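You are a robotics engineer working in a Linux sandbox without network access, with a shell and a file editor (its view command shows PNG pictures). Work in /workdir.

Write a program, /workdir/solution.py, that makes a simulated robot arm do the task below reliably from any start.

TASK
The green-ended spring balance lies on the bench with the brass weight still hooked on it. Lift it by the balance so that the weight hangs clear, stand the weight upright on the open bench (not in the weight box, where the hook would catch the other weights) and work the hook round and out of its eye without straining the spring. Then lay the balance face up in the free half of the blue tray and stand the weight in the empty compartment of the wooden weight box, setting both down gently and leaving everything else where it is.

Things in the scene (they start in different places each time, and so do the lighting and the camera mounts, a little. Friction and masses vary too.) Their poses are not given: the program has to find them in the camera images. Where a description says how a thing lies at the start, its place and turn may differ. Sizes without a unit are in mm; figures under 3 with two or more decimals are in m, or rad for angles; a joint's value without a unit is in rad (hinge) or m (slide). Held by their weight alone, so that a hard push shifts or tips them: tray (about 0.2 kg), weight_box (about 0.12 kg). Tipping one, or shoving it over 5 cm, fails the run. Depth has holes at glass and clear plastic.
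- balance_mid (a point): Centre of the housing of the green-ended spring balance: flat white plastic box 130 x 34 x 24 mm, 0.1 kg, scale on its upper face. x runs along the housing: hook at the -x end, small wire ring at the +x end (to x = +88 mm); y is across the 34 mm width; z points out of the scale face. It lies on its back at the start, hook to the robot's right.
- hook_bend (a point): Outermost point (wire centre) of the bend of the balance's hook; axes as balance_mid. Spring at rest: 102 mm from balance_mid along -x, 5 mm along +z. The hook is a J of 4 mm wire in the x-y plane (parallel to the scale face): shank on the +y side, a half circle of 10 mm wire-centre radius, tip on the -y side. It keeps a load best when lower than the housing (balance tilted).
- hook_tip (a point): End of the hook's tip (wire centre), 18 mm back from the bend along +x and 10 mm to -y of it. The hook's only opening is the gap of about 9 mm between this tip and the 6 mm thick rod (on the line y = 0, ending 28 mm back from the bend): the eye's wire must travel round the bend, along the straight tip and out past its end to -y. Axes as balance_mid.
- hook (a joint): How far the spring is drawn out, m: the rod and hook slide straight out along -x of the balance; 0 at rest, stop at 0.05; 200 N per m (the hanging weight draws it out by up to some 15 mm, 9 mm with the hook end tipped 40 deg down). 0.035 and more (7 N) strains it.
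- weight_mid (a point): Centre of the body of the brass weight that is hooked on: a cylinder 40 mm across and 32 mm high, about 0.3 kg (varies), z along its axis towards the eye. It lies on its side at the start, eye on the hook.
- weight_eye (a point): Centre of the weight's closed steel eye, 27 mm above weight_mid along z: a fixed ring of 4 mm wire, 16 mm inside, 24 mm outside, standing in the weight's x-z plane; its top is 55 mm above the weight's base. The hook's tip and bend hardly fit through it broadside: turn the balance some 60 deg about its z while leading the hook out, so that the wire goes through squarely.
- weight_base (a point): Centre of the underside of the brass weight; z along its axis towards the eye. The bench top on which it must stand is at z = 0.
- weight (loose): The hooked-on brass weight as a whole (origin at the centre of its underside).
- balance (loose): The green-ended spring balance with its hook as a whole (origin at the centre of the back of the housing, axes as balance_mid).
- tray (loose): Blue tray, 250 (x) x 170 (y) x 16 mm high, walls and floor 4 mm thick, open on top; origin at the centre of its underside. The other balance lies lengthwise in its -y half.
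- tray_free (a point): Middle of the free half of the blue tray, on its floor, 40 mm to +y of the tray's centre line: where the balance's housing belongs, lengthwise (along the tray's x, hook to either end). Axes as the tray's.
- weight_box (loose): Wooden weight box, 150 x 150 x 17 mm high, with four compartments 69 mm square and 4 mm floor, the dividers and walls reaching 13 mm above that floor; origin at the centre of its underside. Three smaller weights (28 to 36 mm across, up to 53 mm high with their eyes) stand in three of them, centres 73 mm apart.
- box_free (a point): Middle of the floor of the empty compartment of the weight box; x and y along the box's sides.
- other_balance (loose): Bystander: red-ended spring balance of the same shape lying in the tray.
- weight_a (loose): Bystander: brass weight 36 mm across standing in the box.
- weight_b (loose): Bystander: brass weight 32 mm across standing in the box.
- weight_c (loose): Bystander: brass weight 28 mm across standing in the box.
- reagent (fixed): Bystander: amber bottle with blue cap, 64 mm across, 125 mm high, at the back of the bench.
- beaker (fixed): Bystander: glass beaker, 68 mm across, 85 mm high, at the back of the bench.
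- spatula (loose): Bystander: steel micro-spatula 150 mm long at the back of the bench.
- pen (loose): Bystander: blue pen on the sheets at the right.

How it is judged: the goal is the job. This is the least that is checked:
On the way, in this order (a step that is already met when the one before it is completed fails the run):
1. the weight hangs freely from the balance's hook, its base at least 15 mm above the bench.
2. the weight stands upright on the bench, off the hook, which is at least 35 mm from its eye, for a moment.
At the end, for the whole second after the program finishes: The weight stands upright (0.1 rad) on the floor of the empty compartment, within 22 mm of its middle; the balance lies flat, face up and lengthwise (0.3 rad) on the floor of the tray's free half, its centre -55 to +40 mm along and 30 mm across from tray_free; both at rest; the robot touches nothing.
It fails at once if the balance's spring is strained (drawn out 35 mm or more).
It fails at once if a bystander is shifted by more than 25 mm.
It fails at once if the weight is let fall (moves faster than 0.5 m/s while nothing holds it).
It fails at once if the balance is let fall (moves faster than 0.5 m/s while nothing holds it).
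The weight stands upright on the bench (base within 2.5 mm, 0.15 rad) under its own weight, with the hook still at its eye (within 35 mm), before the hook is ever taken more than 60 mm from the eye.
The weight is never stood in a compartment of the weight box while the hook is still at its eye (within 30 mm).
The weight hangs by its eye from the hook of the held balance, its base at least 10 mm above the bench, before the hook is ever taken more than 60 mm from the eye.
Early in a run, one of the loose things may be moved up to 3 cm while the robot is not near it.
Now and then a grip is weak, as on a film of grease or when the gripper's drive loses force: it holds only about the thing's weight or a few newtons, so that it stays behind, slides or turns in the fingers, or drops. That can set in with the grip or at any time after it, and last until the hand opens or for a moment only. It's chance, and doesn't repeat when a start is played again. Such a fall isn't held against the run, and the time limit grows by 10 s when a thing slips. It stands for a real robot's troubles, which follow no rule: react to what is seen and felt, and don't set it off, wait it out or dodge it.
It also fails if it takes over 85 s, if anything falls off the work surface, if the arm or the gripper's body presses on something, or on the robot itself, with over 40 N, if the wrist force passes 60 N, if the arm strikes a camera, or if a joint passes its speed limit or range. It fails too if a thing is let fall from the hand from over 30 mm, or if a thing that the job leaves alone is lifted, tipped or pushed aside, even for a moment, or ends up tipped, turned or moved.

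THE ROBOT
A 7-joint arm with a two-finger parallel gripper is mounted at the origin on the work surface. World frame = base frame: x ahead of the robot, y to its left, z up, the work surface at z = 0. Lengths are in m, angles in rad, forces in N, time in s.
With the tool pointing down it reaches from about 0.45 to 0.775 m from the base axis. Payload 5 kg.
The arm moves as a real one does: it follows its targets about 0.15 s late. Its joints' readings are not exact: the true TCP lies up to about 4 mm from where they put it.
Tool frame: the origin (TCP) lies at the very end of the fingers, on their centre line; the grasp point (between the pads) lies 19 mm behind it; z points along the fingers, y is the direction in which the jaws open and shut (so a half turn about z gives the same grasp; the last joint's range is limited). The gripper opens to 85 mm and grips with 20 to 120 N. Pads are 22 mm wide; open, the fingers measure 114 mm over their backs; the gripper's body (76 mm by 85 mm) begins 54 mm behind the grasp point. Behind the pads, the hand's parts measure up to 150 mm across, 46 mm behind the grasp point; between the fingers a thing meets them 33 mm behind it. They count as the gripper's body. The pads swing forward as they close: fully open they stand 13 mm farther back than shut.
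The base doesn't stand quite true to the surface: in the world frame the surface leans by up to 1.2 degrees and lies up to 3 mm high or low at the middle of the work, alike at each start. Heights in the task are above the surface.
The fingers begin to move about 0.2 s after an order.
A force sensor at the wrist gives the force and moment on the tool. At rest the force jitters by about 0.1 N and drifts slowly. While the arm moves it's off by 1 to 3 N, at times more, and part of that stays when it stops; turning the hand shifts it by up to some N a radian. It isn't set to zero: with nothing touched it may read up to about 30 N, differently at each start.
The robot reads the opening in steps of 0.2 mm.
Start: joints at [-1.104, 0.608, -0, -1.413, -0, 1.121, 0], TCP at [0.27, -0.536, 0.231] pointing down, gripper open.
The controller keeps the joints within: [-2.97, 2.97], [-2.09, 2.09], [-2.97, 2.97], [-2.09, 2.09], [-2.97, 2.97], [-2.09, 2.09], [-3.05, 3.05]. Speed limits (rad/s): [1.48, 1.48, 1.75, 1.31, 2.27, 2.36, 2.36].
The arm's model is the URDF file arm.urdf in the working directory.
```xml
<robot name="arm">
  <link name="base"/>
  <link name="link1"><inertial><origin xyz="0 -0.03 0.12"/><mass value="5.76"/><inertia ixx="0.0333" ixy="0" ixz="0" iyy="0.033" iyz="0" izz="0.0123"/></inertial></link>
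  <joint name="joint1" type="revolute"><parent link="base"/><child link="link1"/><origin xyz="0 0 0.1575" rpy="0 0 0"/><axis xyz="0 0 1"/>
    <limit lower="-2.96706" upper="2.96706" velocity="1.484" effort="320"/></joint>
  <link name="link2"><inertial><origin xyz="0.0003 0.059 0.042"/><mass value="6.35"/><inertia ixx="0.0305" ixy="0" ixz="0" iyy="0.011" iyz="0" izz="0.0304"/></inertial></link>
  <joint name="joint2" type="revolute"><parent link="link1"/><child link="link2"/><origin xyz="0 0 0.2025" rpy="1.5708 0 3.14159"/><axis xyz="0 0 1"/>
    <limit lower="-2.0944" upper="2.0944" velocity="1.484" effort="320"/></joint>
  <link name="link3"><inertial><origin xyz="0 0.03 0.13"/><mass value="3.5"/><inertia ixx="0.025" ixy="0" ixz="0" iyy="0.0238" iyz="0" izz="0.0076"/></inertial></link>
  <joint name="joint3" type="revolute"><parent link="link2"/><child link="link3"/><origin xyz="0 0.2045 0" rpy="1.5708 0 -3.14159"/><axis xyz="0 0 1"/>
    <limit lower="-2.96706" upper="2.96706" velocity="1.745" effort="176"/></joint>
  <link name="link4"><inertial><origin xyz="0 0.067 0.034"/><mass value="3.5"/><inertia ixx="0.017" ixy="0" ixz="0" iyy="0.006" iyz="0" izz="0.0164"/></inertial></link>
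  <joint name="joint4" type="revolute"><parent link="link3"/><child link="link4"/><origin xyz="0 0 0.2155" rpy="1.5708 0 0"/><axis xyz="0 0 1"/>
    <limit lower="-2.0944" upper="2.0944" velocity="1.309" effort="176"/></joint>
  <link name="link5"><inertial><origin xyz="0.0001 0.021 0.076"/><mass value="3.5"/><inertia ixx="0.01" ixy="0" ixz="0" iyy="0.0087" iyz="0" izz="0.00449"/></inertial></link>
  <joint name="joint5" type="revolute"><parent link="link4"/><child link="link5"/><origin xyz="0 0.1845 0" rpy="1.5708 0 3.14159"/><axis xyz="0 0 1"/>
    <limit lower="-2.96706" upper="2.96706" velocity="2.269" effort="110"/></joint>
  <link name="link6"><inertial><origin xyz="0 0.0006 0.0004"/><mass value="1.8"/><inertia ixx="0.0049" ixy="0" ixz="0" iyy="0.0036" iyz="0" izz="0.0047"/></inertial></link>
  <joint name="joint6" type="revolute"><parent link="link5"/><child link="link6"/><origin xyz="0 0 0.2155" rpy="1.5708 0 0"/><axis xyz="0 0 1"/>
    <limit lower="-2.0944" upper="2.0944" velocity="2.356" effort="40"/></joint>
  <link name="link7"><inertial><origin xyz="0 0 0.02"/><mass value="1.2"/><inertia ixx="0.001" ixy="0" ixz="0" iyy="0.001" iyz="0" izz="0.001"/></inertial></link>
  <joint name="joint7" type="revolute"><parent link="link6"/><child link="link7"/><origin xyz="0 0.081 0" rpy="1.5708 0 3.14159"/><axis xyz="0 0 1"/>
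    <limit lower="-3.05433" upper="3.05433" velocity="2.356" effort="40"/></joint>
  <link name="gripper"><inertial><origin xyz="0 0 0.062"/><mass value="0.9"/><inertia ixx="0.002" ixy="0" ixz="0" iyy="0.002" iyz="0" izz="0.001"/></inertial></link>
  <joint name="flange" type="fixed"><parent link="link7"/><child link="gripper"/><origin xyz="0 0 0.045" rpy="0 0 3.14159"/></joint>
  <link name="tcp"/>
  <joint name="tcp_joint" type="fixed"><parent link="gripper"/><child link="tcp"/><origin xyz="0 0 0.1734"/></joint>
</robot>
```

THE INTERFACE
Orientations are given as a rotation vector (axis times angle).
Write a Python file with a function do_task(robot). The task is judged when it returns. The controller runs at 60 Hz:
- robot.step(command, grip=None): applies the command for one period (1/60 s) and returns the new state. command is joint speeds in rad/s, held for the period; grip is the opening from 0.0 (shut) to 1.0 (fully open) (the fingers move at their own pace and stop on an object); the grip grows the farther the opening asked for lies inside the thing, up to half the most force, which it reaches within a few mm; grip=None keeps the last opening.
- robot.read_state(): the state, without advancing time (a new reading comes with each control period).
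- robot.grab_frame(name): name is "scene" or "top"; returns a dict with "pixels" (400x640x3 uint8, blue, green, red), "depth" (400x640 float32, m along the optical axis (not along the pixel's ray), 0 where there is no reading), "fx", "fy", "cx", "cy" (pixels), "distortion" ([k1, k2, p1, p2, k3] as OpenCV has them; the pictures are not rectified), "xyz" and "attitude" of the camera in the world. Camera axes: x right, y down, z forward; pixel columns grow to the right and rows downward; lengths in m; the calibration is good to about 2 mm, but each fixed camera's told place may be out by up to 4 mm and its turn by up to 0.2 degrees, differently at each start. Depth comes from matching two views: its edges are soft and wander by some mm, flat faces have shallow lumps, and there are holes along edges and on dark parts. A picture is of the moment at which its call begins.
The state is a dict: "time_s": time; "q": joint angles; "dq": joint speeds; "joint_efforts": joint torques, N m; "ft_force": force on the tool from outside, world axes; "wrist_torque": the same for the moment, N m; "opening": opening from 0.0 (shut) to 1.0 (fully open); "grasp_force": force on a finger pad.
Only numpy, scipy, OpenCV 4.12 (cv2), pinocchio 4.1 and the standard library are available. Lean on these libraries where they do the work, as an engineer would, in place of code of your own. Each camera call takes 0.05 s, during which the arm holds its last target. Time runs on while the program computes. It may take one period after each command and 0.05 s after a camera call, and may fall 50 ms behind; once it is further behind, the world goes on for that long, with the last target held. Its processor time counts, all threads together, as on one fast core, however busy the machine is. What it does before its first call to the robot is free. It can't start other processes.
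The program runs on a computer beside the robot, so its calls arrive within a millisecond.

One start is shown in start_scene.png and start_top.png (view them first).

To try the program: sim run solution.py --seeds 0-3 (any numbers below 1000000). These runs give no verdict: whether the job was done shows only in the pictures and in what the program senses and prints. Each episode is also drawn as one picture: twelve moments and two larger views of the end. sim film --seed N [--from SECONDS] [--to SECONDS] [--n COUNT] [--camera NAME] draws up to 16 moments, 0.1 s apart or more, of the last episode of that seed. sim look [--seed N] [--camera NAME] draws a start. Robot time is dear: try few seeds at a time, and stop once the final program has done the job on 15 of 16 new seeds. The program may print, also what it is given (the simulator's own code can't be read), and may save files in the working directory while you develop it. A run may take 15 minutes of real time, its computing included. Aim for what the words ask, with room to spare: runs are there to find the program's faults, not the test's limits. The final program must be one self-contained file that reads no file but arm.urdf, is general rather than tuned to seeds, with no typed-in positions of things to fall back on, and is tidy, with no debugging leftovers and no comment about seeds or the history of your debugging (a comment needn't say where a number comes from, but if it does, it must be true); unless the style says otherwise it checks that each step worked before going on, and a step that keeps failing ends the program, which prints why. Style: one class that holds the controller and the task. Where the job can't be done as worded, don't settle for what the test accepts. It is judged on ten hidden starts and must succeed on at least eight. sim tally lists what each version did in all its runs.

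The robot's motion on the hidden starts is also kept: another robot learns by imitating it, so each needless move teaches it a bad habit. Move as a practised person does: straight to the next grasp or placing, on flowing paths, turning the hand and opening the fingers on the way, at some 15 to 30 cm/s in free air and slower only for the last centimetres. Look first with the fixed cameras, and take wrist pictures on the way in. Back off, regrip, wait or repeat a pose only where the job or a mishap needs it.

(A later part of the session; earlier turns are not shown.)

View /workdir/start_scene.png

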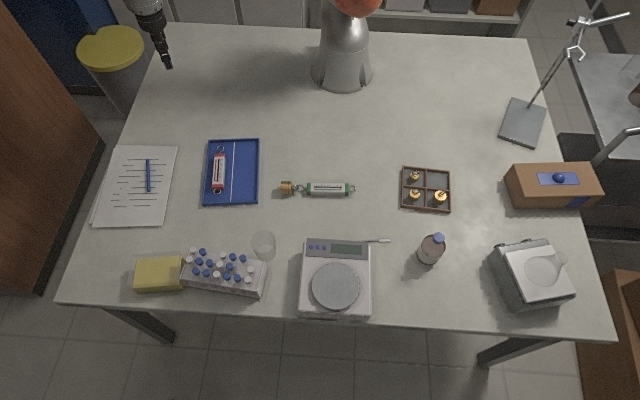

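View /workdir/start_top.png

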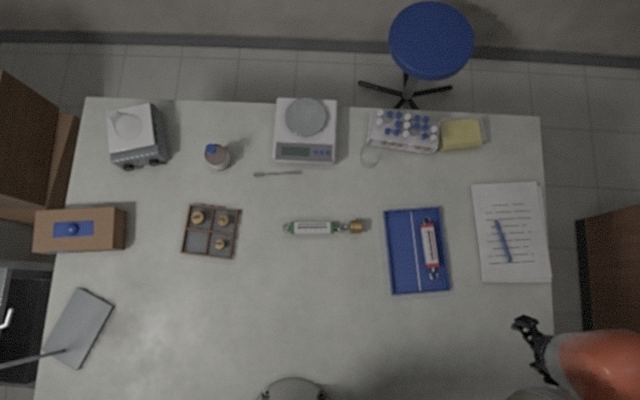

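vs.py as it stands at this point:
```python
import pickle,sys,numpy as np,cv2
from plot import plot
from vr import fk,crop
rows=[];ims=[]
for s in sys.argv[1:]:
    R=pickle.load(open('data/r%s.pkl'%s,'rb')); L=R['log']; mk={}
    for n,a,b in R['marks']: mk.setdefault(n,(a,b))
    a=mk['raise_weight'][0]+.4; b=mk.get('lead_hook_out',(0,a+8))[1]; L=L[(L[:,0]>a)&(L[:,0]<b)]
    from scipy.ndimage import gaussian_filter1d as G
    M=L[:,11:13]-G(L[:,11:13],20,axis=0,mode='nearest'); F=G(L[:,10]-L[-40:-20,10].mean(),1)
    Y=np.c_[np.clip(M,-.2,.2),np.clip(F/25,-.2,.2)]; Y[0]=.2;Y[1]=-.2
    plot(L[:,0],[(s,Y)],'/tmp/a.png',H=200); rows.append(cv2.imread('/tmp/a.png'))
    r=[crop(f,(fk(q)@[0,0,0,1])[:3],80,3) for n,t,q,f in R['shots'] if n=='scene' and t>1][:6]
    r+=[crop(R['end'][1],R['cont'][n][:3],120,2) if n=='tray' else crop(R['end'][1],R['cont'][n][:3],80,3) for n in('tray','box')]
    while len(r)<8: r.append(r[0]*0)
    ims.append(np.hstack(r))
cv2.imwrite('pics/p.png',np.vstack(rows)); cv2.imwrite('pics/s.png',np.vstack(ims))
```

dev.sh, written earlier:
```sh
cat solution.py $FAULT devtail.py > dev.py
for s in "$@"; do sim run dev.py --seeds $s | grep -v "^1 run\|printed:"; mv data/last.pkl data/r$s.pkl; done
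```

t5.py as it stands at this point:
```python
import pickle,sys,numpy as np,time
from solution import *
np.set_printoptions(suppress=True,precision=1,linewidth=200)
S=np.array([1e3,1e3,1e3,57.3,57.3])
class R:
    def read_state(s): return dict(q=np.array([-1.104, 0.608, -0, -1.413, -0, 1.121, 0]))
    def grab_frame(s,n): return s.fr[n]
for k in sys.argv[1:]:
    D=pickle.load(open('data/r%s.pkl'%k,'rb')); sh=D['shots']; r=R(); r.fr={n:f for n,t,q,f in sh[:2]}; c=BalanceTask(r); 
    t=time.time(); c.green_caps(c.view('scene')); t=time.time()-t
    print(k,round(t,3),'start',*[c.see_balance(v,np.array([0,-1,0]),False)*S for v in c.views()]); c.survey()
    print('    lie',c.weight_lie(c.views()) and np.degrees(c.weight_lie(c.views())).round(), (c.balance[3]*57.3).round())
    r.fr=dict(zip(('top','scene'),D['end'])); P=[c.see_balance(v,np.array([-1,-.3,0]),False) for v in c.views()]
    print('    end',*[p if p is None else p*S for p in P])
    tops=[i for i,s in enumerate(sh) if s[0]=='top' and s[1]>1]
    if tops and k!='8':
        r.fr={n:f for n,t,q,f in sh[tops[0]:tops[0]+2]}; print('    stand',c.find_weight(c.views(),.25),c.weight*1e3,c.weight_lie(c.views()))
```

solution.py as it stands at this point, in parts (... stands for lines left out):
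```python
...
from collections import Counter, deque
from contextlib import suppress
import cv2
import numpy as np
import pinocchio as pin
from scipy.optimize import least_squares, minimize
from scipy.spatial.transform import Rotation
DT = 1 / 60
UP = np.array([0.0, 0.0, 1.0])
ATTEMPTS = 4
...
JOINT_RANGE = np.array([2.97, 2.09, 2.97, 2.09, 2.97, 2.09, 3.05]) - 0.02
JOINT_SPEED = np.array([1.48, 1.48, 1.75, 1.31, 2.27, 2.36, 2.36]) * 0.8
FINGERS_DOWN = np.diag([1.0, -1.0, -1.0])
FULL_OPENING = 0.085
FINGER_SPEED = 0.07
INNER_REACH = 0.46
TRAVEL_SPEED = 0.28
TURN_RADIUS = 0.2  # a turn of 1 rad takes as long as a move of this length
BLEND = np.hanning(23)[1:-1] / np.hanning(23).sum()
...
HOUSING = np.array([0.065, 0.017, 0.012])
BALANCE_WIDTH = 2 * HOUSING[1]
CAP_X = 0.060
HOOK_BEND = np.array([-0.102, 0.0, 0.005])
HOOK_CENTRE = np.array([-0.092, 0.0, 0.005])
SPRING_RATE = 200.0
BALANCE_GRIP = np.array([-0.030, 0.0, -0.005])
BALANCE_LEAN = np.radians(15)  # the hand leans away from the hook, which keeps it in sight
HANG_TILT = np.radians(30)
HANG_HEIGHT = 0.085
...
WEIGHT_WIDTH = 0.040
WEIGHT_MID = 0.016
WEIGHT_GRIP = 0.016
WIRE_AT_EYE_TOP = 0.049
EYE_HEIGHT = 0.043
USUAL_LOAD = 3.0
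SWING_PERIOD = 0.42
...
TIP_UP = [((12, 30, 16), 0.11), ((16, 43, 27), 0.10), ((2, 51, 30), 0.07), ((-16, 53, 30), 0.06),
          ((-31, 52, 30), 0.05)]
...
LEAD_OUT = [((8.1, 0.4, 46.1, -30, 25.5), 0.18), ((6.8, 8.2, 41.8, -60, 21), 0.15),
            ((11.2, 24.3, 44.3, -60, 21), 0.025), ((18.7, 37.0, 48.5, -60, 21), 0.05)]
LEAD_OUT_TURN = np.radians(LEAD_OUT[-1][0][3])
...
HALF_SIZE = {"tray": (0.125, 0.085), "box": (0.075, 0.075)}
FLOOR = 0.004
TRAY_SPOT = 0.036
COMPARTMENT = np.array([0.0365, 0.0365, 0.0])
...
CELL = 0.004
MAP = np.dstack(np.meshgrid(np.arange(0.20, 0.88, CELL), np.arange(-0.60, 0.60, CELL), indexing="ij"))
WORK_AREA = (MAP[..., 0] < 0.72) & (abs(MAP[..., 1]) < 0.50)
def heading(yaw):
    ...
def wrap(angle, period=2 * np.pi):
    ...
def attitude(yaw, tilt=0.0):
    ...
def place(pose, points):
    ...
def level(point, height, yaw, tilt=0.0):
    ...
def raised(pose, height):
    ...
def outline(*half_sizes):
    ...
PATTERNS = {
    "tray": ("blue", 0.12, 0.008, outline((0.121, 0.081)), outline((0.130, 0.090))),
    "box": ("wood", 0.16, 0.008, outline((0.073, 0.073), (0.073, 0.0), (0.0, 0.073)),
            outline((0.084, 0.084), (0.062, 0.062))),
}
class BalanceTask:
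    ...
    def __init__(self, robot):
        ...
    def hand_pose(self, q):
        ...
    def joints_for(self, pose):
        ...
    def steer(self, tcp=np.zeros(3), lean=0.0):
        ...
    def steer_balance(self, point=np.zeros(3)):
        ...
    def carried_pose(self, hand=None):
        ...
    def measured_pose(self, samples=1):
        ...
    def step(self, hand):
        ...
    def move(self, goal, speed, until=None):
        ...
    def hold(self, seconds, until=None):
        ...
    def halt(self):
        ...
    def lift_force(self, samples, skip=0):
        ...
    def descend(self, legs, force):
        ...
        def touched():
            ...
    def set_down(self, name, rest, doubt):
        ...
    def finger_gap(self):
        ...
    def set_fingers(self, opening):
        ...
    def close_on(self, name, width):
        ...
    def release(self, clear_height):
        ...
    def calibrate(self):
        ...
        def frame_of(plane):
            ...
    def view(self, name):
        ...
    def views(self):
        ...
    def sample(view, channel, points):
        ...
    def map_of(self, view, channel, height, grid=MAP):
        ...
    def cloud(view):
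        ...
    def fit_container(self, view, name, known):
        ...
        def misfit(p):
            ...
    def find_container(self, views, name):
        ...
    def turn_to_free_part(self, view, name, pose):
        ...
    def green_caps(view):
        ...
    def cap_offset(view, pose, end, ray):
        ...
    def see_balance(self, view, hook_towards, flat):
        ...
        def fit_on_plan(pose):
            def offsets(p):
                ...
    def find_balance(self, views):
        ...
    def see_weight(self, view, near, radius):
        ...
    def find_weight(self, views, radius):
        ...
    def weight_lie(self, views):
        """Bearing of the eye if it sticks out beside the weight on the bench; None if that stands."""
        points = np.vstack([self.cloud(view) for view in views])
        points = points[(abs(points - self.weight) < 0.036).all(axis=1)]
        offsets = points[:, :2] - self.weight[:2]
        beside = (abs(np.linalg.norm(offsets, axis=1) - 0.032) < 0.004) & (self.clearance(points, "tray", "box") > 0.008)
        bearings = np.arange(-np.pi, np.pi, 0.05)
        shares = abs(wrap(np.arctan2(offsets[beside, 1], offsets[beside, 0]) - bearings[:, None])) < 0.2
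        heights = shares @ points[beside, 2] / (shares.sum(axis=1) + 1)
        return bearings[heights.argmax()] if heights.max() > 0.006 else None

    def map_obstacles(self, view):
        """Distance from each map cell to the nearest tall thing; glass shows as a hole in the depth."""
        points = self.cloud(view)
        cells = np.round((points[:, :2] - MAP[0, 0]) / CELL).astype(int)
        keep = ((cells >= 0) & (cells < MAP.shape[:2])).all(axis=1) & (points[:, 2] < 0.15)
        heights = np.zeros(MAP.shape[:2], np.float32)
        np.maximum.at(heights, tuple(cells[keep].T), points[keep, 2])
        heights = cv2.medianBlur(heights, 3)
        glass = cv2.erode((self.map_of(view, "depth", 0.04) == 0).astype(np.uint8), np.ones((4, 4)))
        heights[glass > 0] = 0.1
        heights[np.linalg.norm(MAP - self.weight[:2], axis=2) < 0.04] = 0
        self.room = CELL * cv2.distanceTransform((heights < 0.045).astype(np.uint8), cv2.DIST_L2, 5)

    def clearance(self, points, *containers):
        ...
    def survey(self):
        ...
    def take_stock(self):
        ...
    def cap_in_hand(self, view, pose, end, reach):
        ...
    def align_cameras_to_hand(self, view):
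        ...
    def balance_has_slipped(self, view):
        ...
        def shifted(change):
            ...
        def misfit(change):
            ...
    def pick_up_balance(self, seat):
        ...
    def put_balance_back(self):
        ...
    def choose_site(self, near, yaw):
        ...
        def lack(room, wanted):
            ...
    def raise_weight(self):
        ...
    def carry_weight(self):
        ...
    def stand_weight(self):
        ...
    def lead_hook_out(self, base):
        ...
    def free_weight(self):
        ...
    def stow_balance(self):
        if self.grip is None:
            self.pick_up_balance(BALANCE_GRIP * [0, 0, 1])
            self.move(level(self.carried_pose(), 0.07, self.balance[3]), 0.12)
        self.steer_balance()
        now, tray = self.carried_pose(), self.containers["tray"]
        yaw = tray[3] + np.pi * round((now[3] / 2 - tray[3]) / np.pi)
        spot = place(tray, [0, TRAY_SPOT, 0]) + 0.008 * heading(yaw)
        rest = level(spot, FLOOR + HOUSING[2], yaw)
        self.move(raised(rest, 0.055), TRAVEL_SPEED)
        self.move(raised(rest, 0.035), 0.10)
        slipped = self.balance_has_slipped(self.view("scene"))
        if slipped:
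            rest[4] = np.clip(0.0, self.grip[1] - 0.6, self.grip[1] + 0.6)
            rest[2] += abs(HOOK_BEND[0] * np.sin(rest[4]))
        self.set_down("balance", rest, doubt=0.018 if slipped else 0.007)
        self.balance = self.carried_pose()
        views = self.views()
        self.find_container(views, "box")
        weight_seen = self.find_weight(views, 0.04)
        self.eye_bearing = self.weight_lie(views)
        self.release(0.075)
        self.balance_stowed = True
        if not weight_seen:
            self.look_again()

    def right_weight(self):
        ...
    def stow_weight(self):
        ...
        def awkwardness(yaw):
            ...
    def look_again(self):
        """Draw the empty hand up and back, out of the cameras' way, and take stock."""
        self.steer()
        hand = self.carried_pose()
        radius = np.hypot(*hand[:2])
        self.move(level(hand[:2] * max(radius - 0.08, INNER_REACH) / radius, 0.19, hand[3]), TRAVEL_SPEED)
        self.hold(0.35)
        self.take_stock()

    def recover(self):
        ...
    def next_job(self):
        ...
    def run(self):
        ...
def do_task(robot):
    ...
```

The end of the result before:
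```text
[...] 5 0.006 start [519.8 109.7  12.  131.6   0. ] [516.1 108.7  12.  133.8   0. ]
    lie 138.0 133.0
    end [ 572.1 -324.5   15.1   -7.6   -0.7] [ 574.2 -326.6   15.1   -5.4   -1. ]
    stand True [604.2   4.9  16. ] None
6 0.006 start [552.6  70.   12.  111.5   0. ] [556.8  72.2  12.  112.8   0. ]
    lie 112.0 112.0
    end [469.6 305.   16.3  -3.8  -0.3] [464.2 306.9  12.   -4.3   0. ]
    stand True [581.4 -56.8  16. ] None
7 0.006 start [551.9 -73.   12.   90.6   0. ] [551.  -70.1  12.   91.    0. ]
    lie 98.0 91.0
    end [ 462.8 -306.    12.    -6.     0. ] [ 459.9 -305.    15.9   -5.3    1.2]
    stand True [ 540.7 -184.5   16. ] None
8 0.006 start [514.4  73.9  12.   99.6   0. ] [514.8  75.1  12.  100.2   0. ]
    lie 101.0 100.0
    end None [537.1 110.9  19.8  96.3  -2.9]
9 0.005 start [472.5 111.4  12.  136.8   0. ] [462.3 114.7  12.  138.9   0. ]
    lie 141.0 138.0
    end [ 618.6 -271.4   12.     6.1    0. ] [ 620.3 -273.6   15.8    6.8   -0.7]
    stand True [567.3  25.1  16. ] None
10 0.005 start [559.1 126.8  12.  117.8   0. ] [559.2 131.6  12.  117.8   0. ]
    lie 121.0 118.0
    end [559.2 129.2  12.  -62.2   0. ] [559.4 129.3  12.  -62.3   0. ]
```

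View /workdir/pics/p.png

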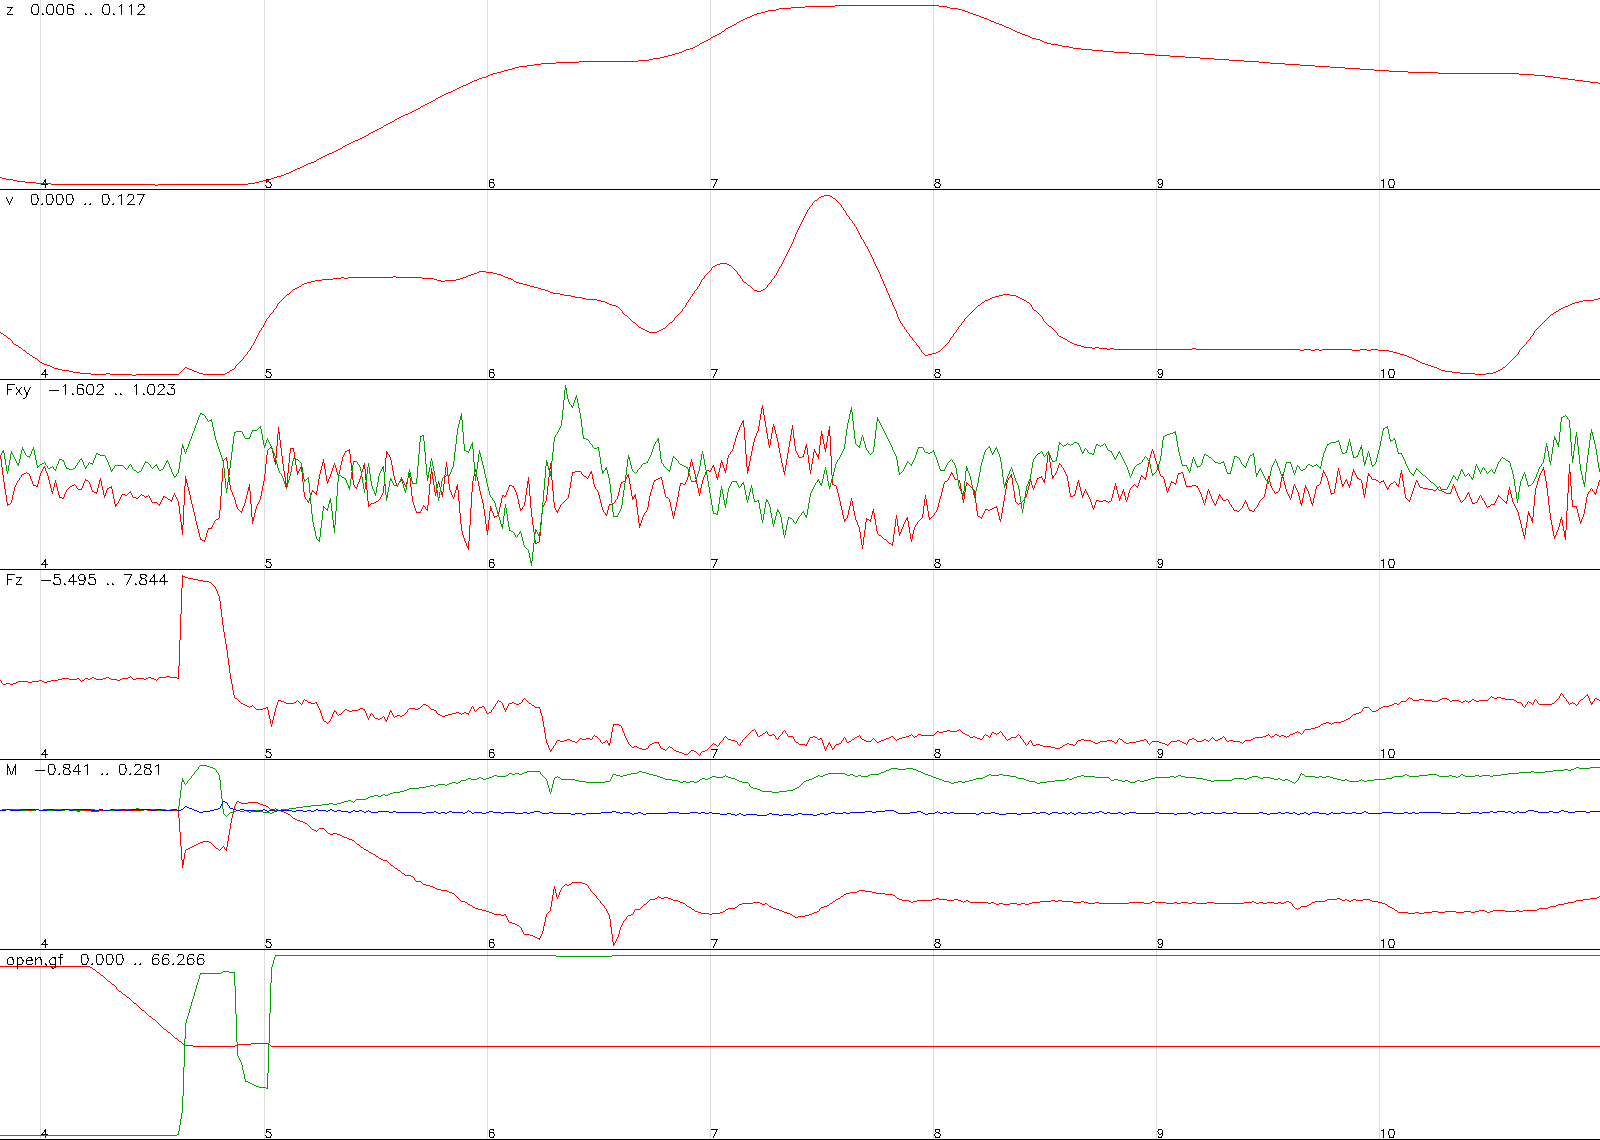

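```bash
cd /workdir; cat > t6.py <<'E'
exec(open('t5.py').read().split('for k in')[0])
def prof(c,views):
    out=[]
    for vs in ([views[0]],[views[1]],views):
        P=np.vstack([c.cloud(v) for v in vs]); P=P[(abs(P-c.weight)<[.04,.04,.02]).all(1)]; o=P[:,:2]-c.weight[:2]
        res=[]
        for r0,r1 in((.028,.036),(.026,.034)):
            r=np.linalg.norm(o,axis=1); m=(r>r0)&(r<r1); a=np.arctan2(o[m,1],o[m,0]); z=P[m,2]
            h=np.array([np.median(np.r_[0,z[abs(wrap(a-b))<.22]]) for b in np.arange(-np.pi,np.pi,.1)]); res.append(round(h.max()*1e3,1).item())
        out.append(res)
    return out
for k in sys.argv[1:]:
    D=pickle.load(open('data/r%s.pkl'%k,'rb')); sh=D['shots']; r=R(); r.fr={n:f for n,t,q,f in sh[:2]}; c=BalanceTask(r); c.survey(); print(k,'lie',prof(c,c.views()),end='')
    tops=[i for i,s in enumerate(sh) if s[0]=='top' and s[1]>1]
    if tops and k!='8':
        r.fr={n:f for n,t,q,f in sh[tops[0]:tops[0]+2]}; c.find_weight(c.views(),.25); print('    stand',prof(c,c.views()),[c.see_weight(v,c.weight,.04) is not None for v in c.views()],end='')
    print()
E
python3 t6.py 0 1 2 3 4 5 6 7 8 9 10
```

```text
0 lie [[9.8, 13.4], [13.5, 13.7], [10.9, 11.1]]    stand [[2.9, 3.5], [18.0, 18.4], [2.1, 2.0]] [True, True]
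1 lie [[14.8, 16.4], [11.9, 14.9], [11.9, 12.0]]    stand [[4.8, 8.8], [15.1, 16.1], [6.9, 8.8]] [True, True]
2 lie [[15.6, 15.0], [14.3, 16.4], [12.1, 13.0]]    stand [[2.5, 2.8], [15.2, 16.5], [1.3, 1.6]] [True, True]
3 lie [[13.6, 16.1], [14.2, 15.2], [13.0, 13.1]]    stand [[1.4, 1.4], [10.0, 13.0], [1.8, 1.5]] [True, True]
4 lie [[10.0, 10.2], [14.4, 17.7], [9.8, 10.2]]    stand [[2.6, 2.7], [19.9, 19.9], [2.2, 2.4]] [True, True]
5 lie [[10.5, 11.5], [16.3, 17.0], [10.4, 11.8]]    stand [[2.6, 3.8], [17.0, 17.0], [2.7, 3.8]] [True, True]
6 lie [[13.3, 14.8], [15.0, 19.8], [12.4, 12.0]]    stand [[0.8, 1.2], [13.7, 14.7], [2.7, 4.2]] [True, True]
7 lie [[11.6, 9.5], [15.2, 16.1], [11.0, 9.3]]    stand [[2.5, 2.5], [17.7, 17.7], [4.4, 2.8]] [True, True]
8 lie [[15.1, 15.5], [17.1, 15.5], [13.1, 13.4]]
9 lie [[12.2, 13.2], [16.1, 17.5], [13.0, 13.5]]    stand [[2.3, 4.2], [20.0, 20.0], [2.3, 3.1]] [True, True]
10 lie [[9.8, 10.9], [16.7, 18.3], [10.0, 12.6]]
```

```bash
cd /workdir; python3 - <<'E'
exec(open('ed.py').read())
between('''        points = np.vstack([self.cloud(view) for view in views])''','''    def map_obstacles''','''        bumps = [(0.007, None)]
        for view in views:
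            points = self.cloud(view)
            points = points[(abs(points - self.weight) < [0.036, 0.036, 0.02]).all(axis=1)]
            offsets = points[:, :2] - self.weight[:2]
            beside = (abs(np.linalg.norm(offsets, axis=1) - 0.032) < 0.004) & (self.clearance(points, "tray", "box") > 0.008)
            angles = np.arctan2(offsets[:, 1], offsets[:, 0])
            sight = self.weight - view["origin"]
            # Depth is smeared behind the body, so that side is left out.
            for bearing in np.arctan2(sight[1], sight[0]) + np.arange(0.9, 2 * np.pi - 0.9, 0.08):
                heights = points[beside & (abs(wrap(angles - bearing)) < 0.22), 2]
                if len(heights) >= 6:
                    bumps.append((np.median(heights), wrap(bearing)))
        return max(bumps, key=lambda bump: bump[0])[1]

''')
rep('''        weight_seen = self.find_weight(views, 0.04)
        self.eye_bearing = self.weight_lie(views)
        self.release(0.075)
        self.balance_stowed = True
        if not weight_seen:
''','''        left_at = self.weight
        undisturbed = self.find_weight(views, 0.04) and np.linalg.norm((self.weight - left_at)[:2]) < 0.018
        self.release(0.075)
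        self.balance_stowed = True
        if not undisturbed:
''')
between('''        """Draw the empty hand up and back''','''        self.hold(0.35)
        self.take_stock()''','''        """Swing the empty hand up and aside, out of the cameras' way, and take stock."""
        self.steer()
        hand = self.carried_pose()
        side = np.sign(hand[1] - self.cameras["top"]["origin"][1]) if abs(hand[1]) < 0.2 else -np.sign(hand[1])
        aside = heading(np.arctan2(hand[1], hand[0]) + 0.35 * side) * (INNER_REACH + 0.02)
        self.move(level(aside, 0.16, hand[3]), TRAVEL_SPEED)
''')
save()
E
python3 t5.py 0 1 2 3 4 5 6 7 8 9 10 | grep "lie\|stand" | paste -sd' ' | fold -w 200
cat >> devtail.py <<'E'
QUIET+=('find_weight','weight_lie')
E
bash dev.sh 8 9 10 11 12 13; python3 vs.py 8 9 10 11 12 13
```

View /workdir/pics/p.png

View /workdir/pics/s.png

```text
    lie 111.0 105.0     stand True [535.6  24.4  16. ] None     lie 85.0 89.0     stand True [ 536.6 -108.8   16. ] -2.1274322157722527     lie 68.0 82.0     stand True [532.3 -15.6  16. ] None     li
e 71.0 73.0     stand True [ 525.8 -128.4   16. ] None     lie 128.0 109.0     stand True [493.3   8.   16. ] None     lie 128.0 133.0     stand True [604.2   4.9  16. ] None     lie 112.0 112.0     s
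tand True [581.4 -56.8  16. ] -2.1892742461325825     lie 102.0 91.0     stand True [ 540.7 -184.5   16. ] None     lie 86.0 100.0     lie 128.0 138.0     stand True [567.3  25.1  16. ] None     lie 1
25.0 118.0
seed 8: ran (24.98 s, 0.3 s of it while the program computed)
  peaks (forces smoothed over 0.04 s; joint_speed as a share of its limit): {'wrist_N': 15.74, 'joint_speed': 0.58}
      0.0-0.0 survey (([514.6,  74.5,  12. ,  99.9,   0. ]), [([532.7, 261. ,   0. ,   6.6,   0. ]), ([ 451.5, -376.8,    0. ,   66.8,    0. ])])
      3.5-4.2 descend (False, ([514.6,  74.5,  12. ,  99.9,   0. ]))
          cap -1 ([-0.5, 0.2, 0.0], -1.1)
          cap 1 ([1.5, 5.5, 3.8], -4.9)
          cap 1 ([1.4, 6.8, 4.7], 4.6)
      7.9-10.3 stand_weight [536.2 -57.5  -0.6  99.9   0. ]
      10.3-13.2 lead_hook_out True
          cap 1 ([3.1, 5.2, 0.1], 3.2)
          cap 1 ([0.8, 5.2, 1.8], 3.8)
      14.6-15.7 descend (True, ([536.2, 298.5,  17.2,   6.6,  -0. ]))
      18.2-18.9 descend (False, ([536.2, -56.4,   0. ,  21.8,   0. ]))
      20.9-22.2 descend (True, ([ 432.1, -328. ,    5.1,   21.8,   -0. ]))
      23.4-23.4 take_stock (([538.8, 295.8,  13.8,   5.2,  -0.6]), ([ 430.4, -328.4,   16. ]), ([-3.4,  2.2, 16. ]))
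    Done: the balance lies in the tray and the weight stands in the box.
seed 8 drawn, picture: /workdir/pics/film_22_8.png
seed 9: ran (24.92 s, 0.28 s of it while the program computed)
  peaks (forces smoothed over 0.04 s; joint_speed as a share of its limit): {'wrist_N': 14.53, 'joint_speed': 0.74}
      0.0-0.0 survey (([467.4, 113. ,  12. , 137.9,   0. ]), [([ 617.4, -308.6,    0. ,    6.4,    0. ]), ([578.8, 362. ,   0. , 165.2,   0. ])])
      3.5-4.2 descend (False, ([467.4, 113. ,  12. , 137.9,   0. ]))
          cap -1 ([-0.4, 1.1, 0.2], -4.0)
          cap 1 ([1.9, -0.8, -0.1], 2.2)
          cap 1 ([1.0, -0.6, -0.1], -4.8)
      8.0-10.1 stand_weight [566.4  25.4   1.5 137.9   0. ]
      10.1-12.9 lead_hook_out True
          cap 1 ([3.4, 0.9, -0.5], -0.7)
          cap 1 ([3.0, -0.6, -1.8], -2.3)
      14.6-15.7 descend (True, ([ 621. , -273.5,   17.5,    6.1,   -0. ]))
      18.1-18.7 descend (False, ([566.1,  24. ,   0. ,  30.5,   0. ]))
      20.8-22.1 descend (True, ([532.4, 335.3,   4.9,  30.5,  -0. ]))
      23.3-23.3 take_stock (([ 618.2, -274. ,   13.8,    5.2,   -0.6]), ([534.9, 332.3,  16. ]), ([ 0.6, -2.8, 16. ]))
    Done: the balance lies in the tray and the weight stands in the box.
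seed 9 drawn, picture: /workdir/pics/film_23_9.png
seed 10: ran (26.11 s, 0.28 s of it while the program computed)
  peaks (forces smoothed over 0.04 s; joint_speed as a share of its limit): {'wrist_N': 12.63, 'joint_speed': 0.69}
      0.0-0.0 survey (([559.1, 129.3,  12. , 117.8,   0. ]), [([506.7, 415.4,   0. ,  -8.1,   0. ]), ([ 625.4, -286.6,    0. ,  151.4,    0. ])])
      3.7-4.4 descend (False, ([559.1, 129.3,  12. , 117.8,   0. ]))
          cap -1 ([-0.9, -0.2, -0.4], 2.3)
          cap 1 ([3.3, -2.4, -1.4], 4.0)
          cap 1 ([2.6, -0.1, -0.3], 3.1)
      8.1-10.4 stand_weight [599.3   9.1   1.  117.8   0. ]
      10.4-13.2 lead_hook_out True
          cap 1 ([3.6, 1.2, -1.4], -0.1)
          cap 1 ([0.2, 2.3, 0.9], 2.4)
      14.9-16.1 descend (True, ([520.3, 450.1,  16.4,  -8. ,  -0. ]))
      19.1-19.7 descend (False, ([600.2,   8. ,   0. ,  16.5,   0. ]))
      22.2-23.3 descend (True, ([ 575.4, -301. ,    6.1,   16.5,   -0. ]))
      24.5-24.5 take_stock (([522.8, 452.4,  12. ,  -8.6,   0. ]), ([ 566.9, -304.6,   16. ]), ([-8.5, -3.3, 16. ]))
    Done: the balance lies in the tray and the weight stands in the box.
seed 10 drawn, picture: /workdir/pics/film_24_10.png
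seed 11: ran (30.67 s, 0.4 s of it while the program computed)
  peaks (forces smoothed over 0.04 s; joint_speed as a share of its limit): {'wrist_N': 15.44, 'joint_speed': 0.45}
      0.0-0.0 survey (([589.1, -90.5,  12. ,  88.2,   0. ]), [([434.8, 395.8,   0. , -11. ,   0. ]), ([ 409.9, -238.5,    0. ,   23.8,    0. ])])
      3.1-3.8 descend (False, ([589.1, -90.5,  12. ,  88.2,   0. ]))
          cap -1 ([-0.7, -1.7, -0.9], -2.6)
          cap 1 ([3.3, 1.3, -0.9], -3.5)
          cap 1 ([1.6, 0.5, -0.6], -3.0)
      7.7-10.0 stand_weight [ 535.9 -145.1   -0.4   88.2    0. ]
      10.0-12.9 lead_hook_out True
          cap 1 ([1.3, 2.7, -0.7], -4.6)
          cap 1 ([0.9, 7.3, 1.5], -2.2)
      15.2-16.5 descend (True, ([453.1, 429.4,  21.9, -10.8,  -0. ]))
      19.9-20.5 descend (False, ([ 536.4, -143.8,    0. ,  -21.2,    0. ]))
      17.3-21.6 stow_weight !! the load has left the fingers
    Mishap: the load has left the fingers.
      23.2-23.2 take_stock (([461.9, 424.4,  13.5, -11.5,   0.3]), ([ 514.2, -161.1,   16. ]), ([82.6, 29.2, 16. ]))
      24.6-25.3 descend (False, ([ 514.2, -161.1,    0. ,  -21.7,    0. ]))
      26.5-27.9 descend (True, ([ 431.6, -190.2,    4.4,  -21.7,   -0. ]))
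      29.1-29.1 take_stock (([460.6, 424.3,  13.7, -11.5,   0.4]), ([ 437., -191.,   16.]), ([ 4.6, -2.1, 16. ]))
    Done: the balance lies in the tray and the weight stands in the box.
seed 11 drawn, picture: /workdir/pics/film_25_11.png
seed 12: ran (26.18 s, 0.3 s of it while the program computed)
  peaks (forces smoothed over 0.04 s; joint_speed as a share of its limit): {'wrist_N': 14.73, 'joint_speed': 0.67}
      0.0-0.0 survey (([475.1, 149.7,  12. , 128.2,   0. ]), [([ 564.2, -367.1,    0. ,   -7.3,    0. ]), ([533.5, 351.3,   0. ,  20.9,   0. ])])
      3.7-4.4 descend (False, ([475.1, 149.7,  12. , 128.2,   0. ]))
          cap -1 ([-0.7, 0.7, -0.0], -2.1)
          cap 1 ([3.5, 0.2, 0.3], 0.1)
          cap 1 ([2.2, 0.7, 0.4], -5.6)
      8.1-10.4 stand_weight [551.3  40.7   0.8 128.2   0. ]
      10.4-13.2 lead_hook_out True
          cap 1 ([3.3, 1.5, -0.4], -1.1)
          cap 1 ([0.9, -0.7, -0.3], -0.4)
      15.2-16.3 descend (True, ([ 576.7, -331.4,   17.2,   -7.4,   -0. ]))
      18.9-19.6 descend (False, ([553.6,  39.6,   0. , -24.4,   0. ]))
      22.1-23.4 descend (True, ([553.9, 397.9,   5.3, -24.4,  -0. ]))
      24.6-24.6 take_stock (([ 577.1, -331.6,   15.7,   -7.1,   -1.4]), ([553.8, 398.4,  16. ]), ([ 0.9, -0.3, 16. ]))
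    Done: the balance lies in the tray and the weight stands in the box.
seed 12 drawn, picture: /workdir/pics/film_26_12.png
seed 13: ran (24.88 s, 0.28 s of it while the program computed)
  peaks (forces smoothed over 0.04 s; joint_speed as a share of its limit): {'wrist_N': 12.23, 'joint_speed': 0.71}
      0.0-0.0 survey (([531.9, -60.5,  12. , 120.2,   0. ]), [([ 560.8, -400.5,    0. ,   -5.4,    0. ]), ([540.7, 238.1,   0. ,   0.2,   0. ])])
      3.3-4.0 descend (False, ([531.9, -60.5,  12. , 120.2,   0. ]))
          cap -1 ([-0.6, -0.2, -0.2], -0.3)
          cap 1 ([3.7, 0.0, -0.6], -2.5)
          cap 1 ([2.9, 0.2, -0.4], -2.4)
      7.7-10.0 stand_weight [ 591.4 -175.1    0.9  120.2    0. ]
      10.0-12.8 lead_hook_out True
          cap 1 ([2.7, 1.4, -1.4], -3.1)
          cap 1 ([2.1, 1.7, -2.0], -2.9)
      14.2-15.3 descend (True, ([ 571.8, -364.3,   16.8,   -5.3,   -0. ]))
      17.3-17.9 descend (False, ([ 591.3, -176.6,    0. ,  -44.4,    0. ]))
      20.9-22.1 descend (True, ([576.6, 274.9,   5.6, -44.4,  -0. ]))
      23.3-23.3 take_stock (([ 570.4, -366.2,   15.7,   -5.5,    1.4]), ([577.9, 274.4,  16. ]), ([ 1.7, -0.4, 16. ]))
    Done: the balance lies in the tray and the weight stands in the box.
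seed 13 drawn, picture: /workdir/pics/film_27_13.png
```

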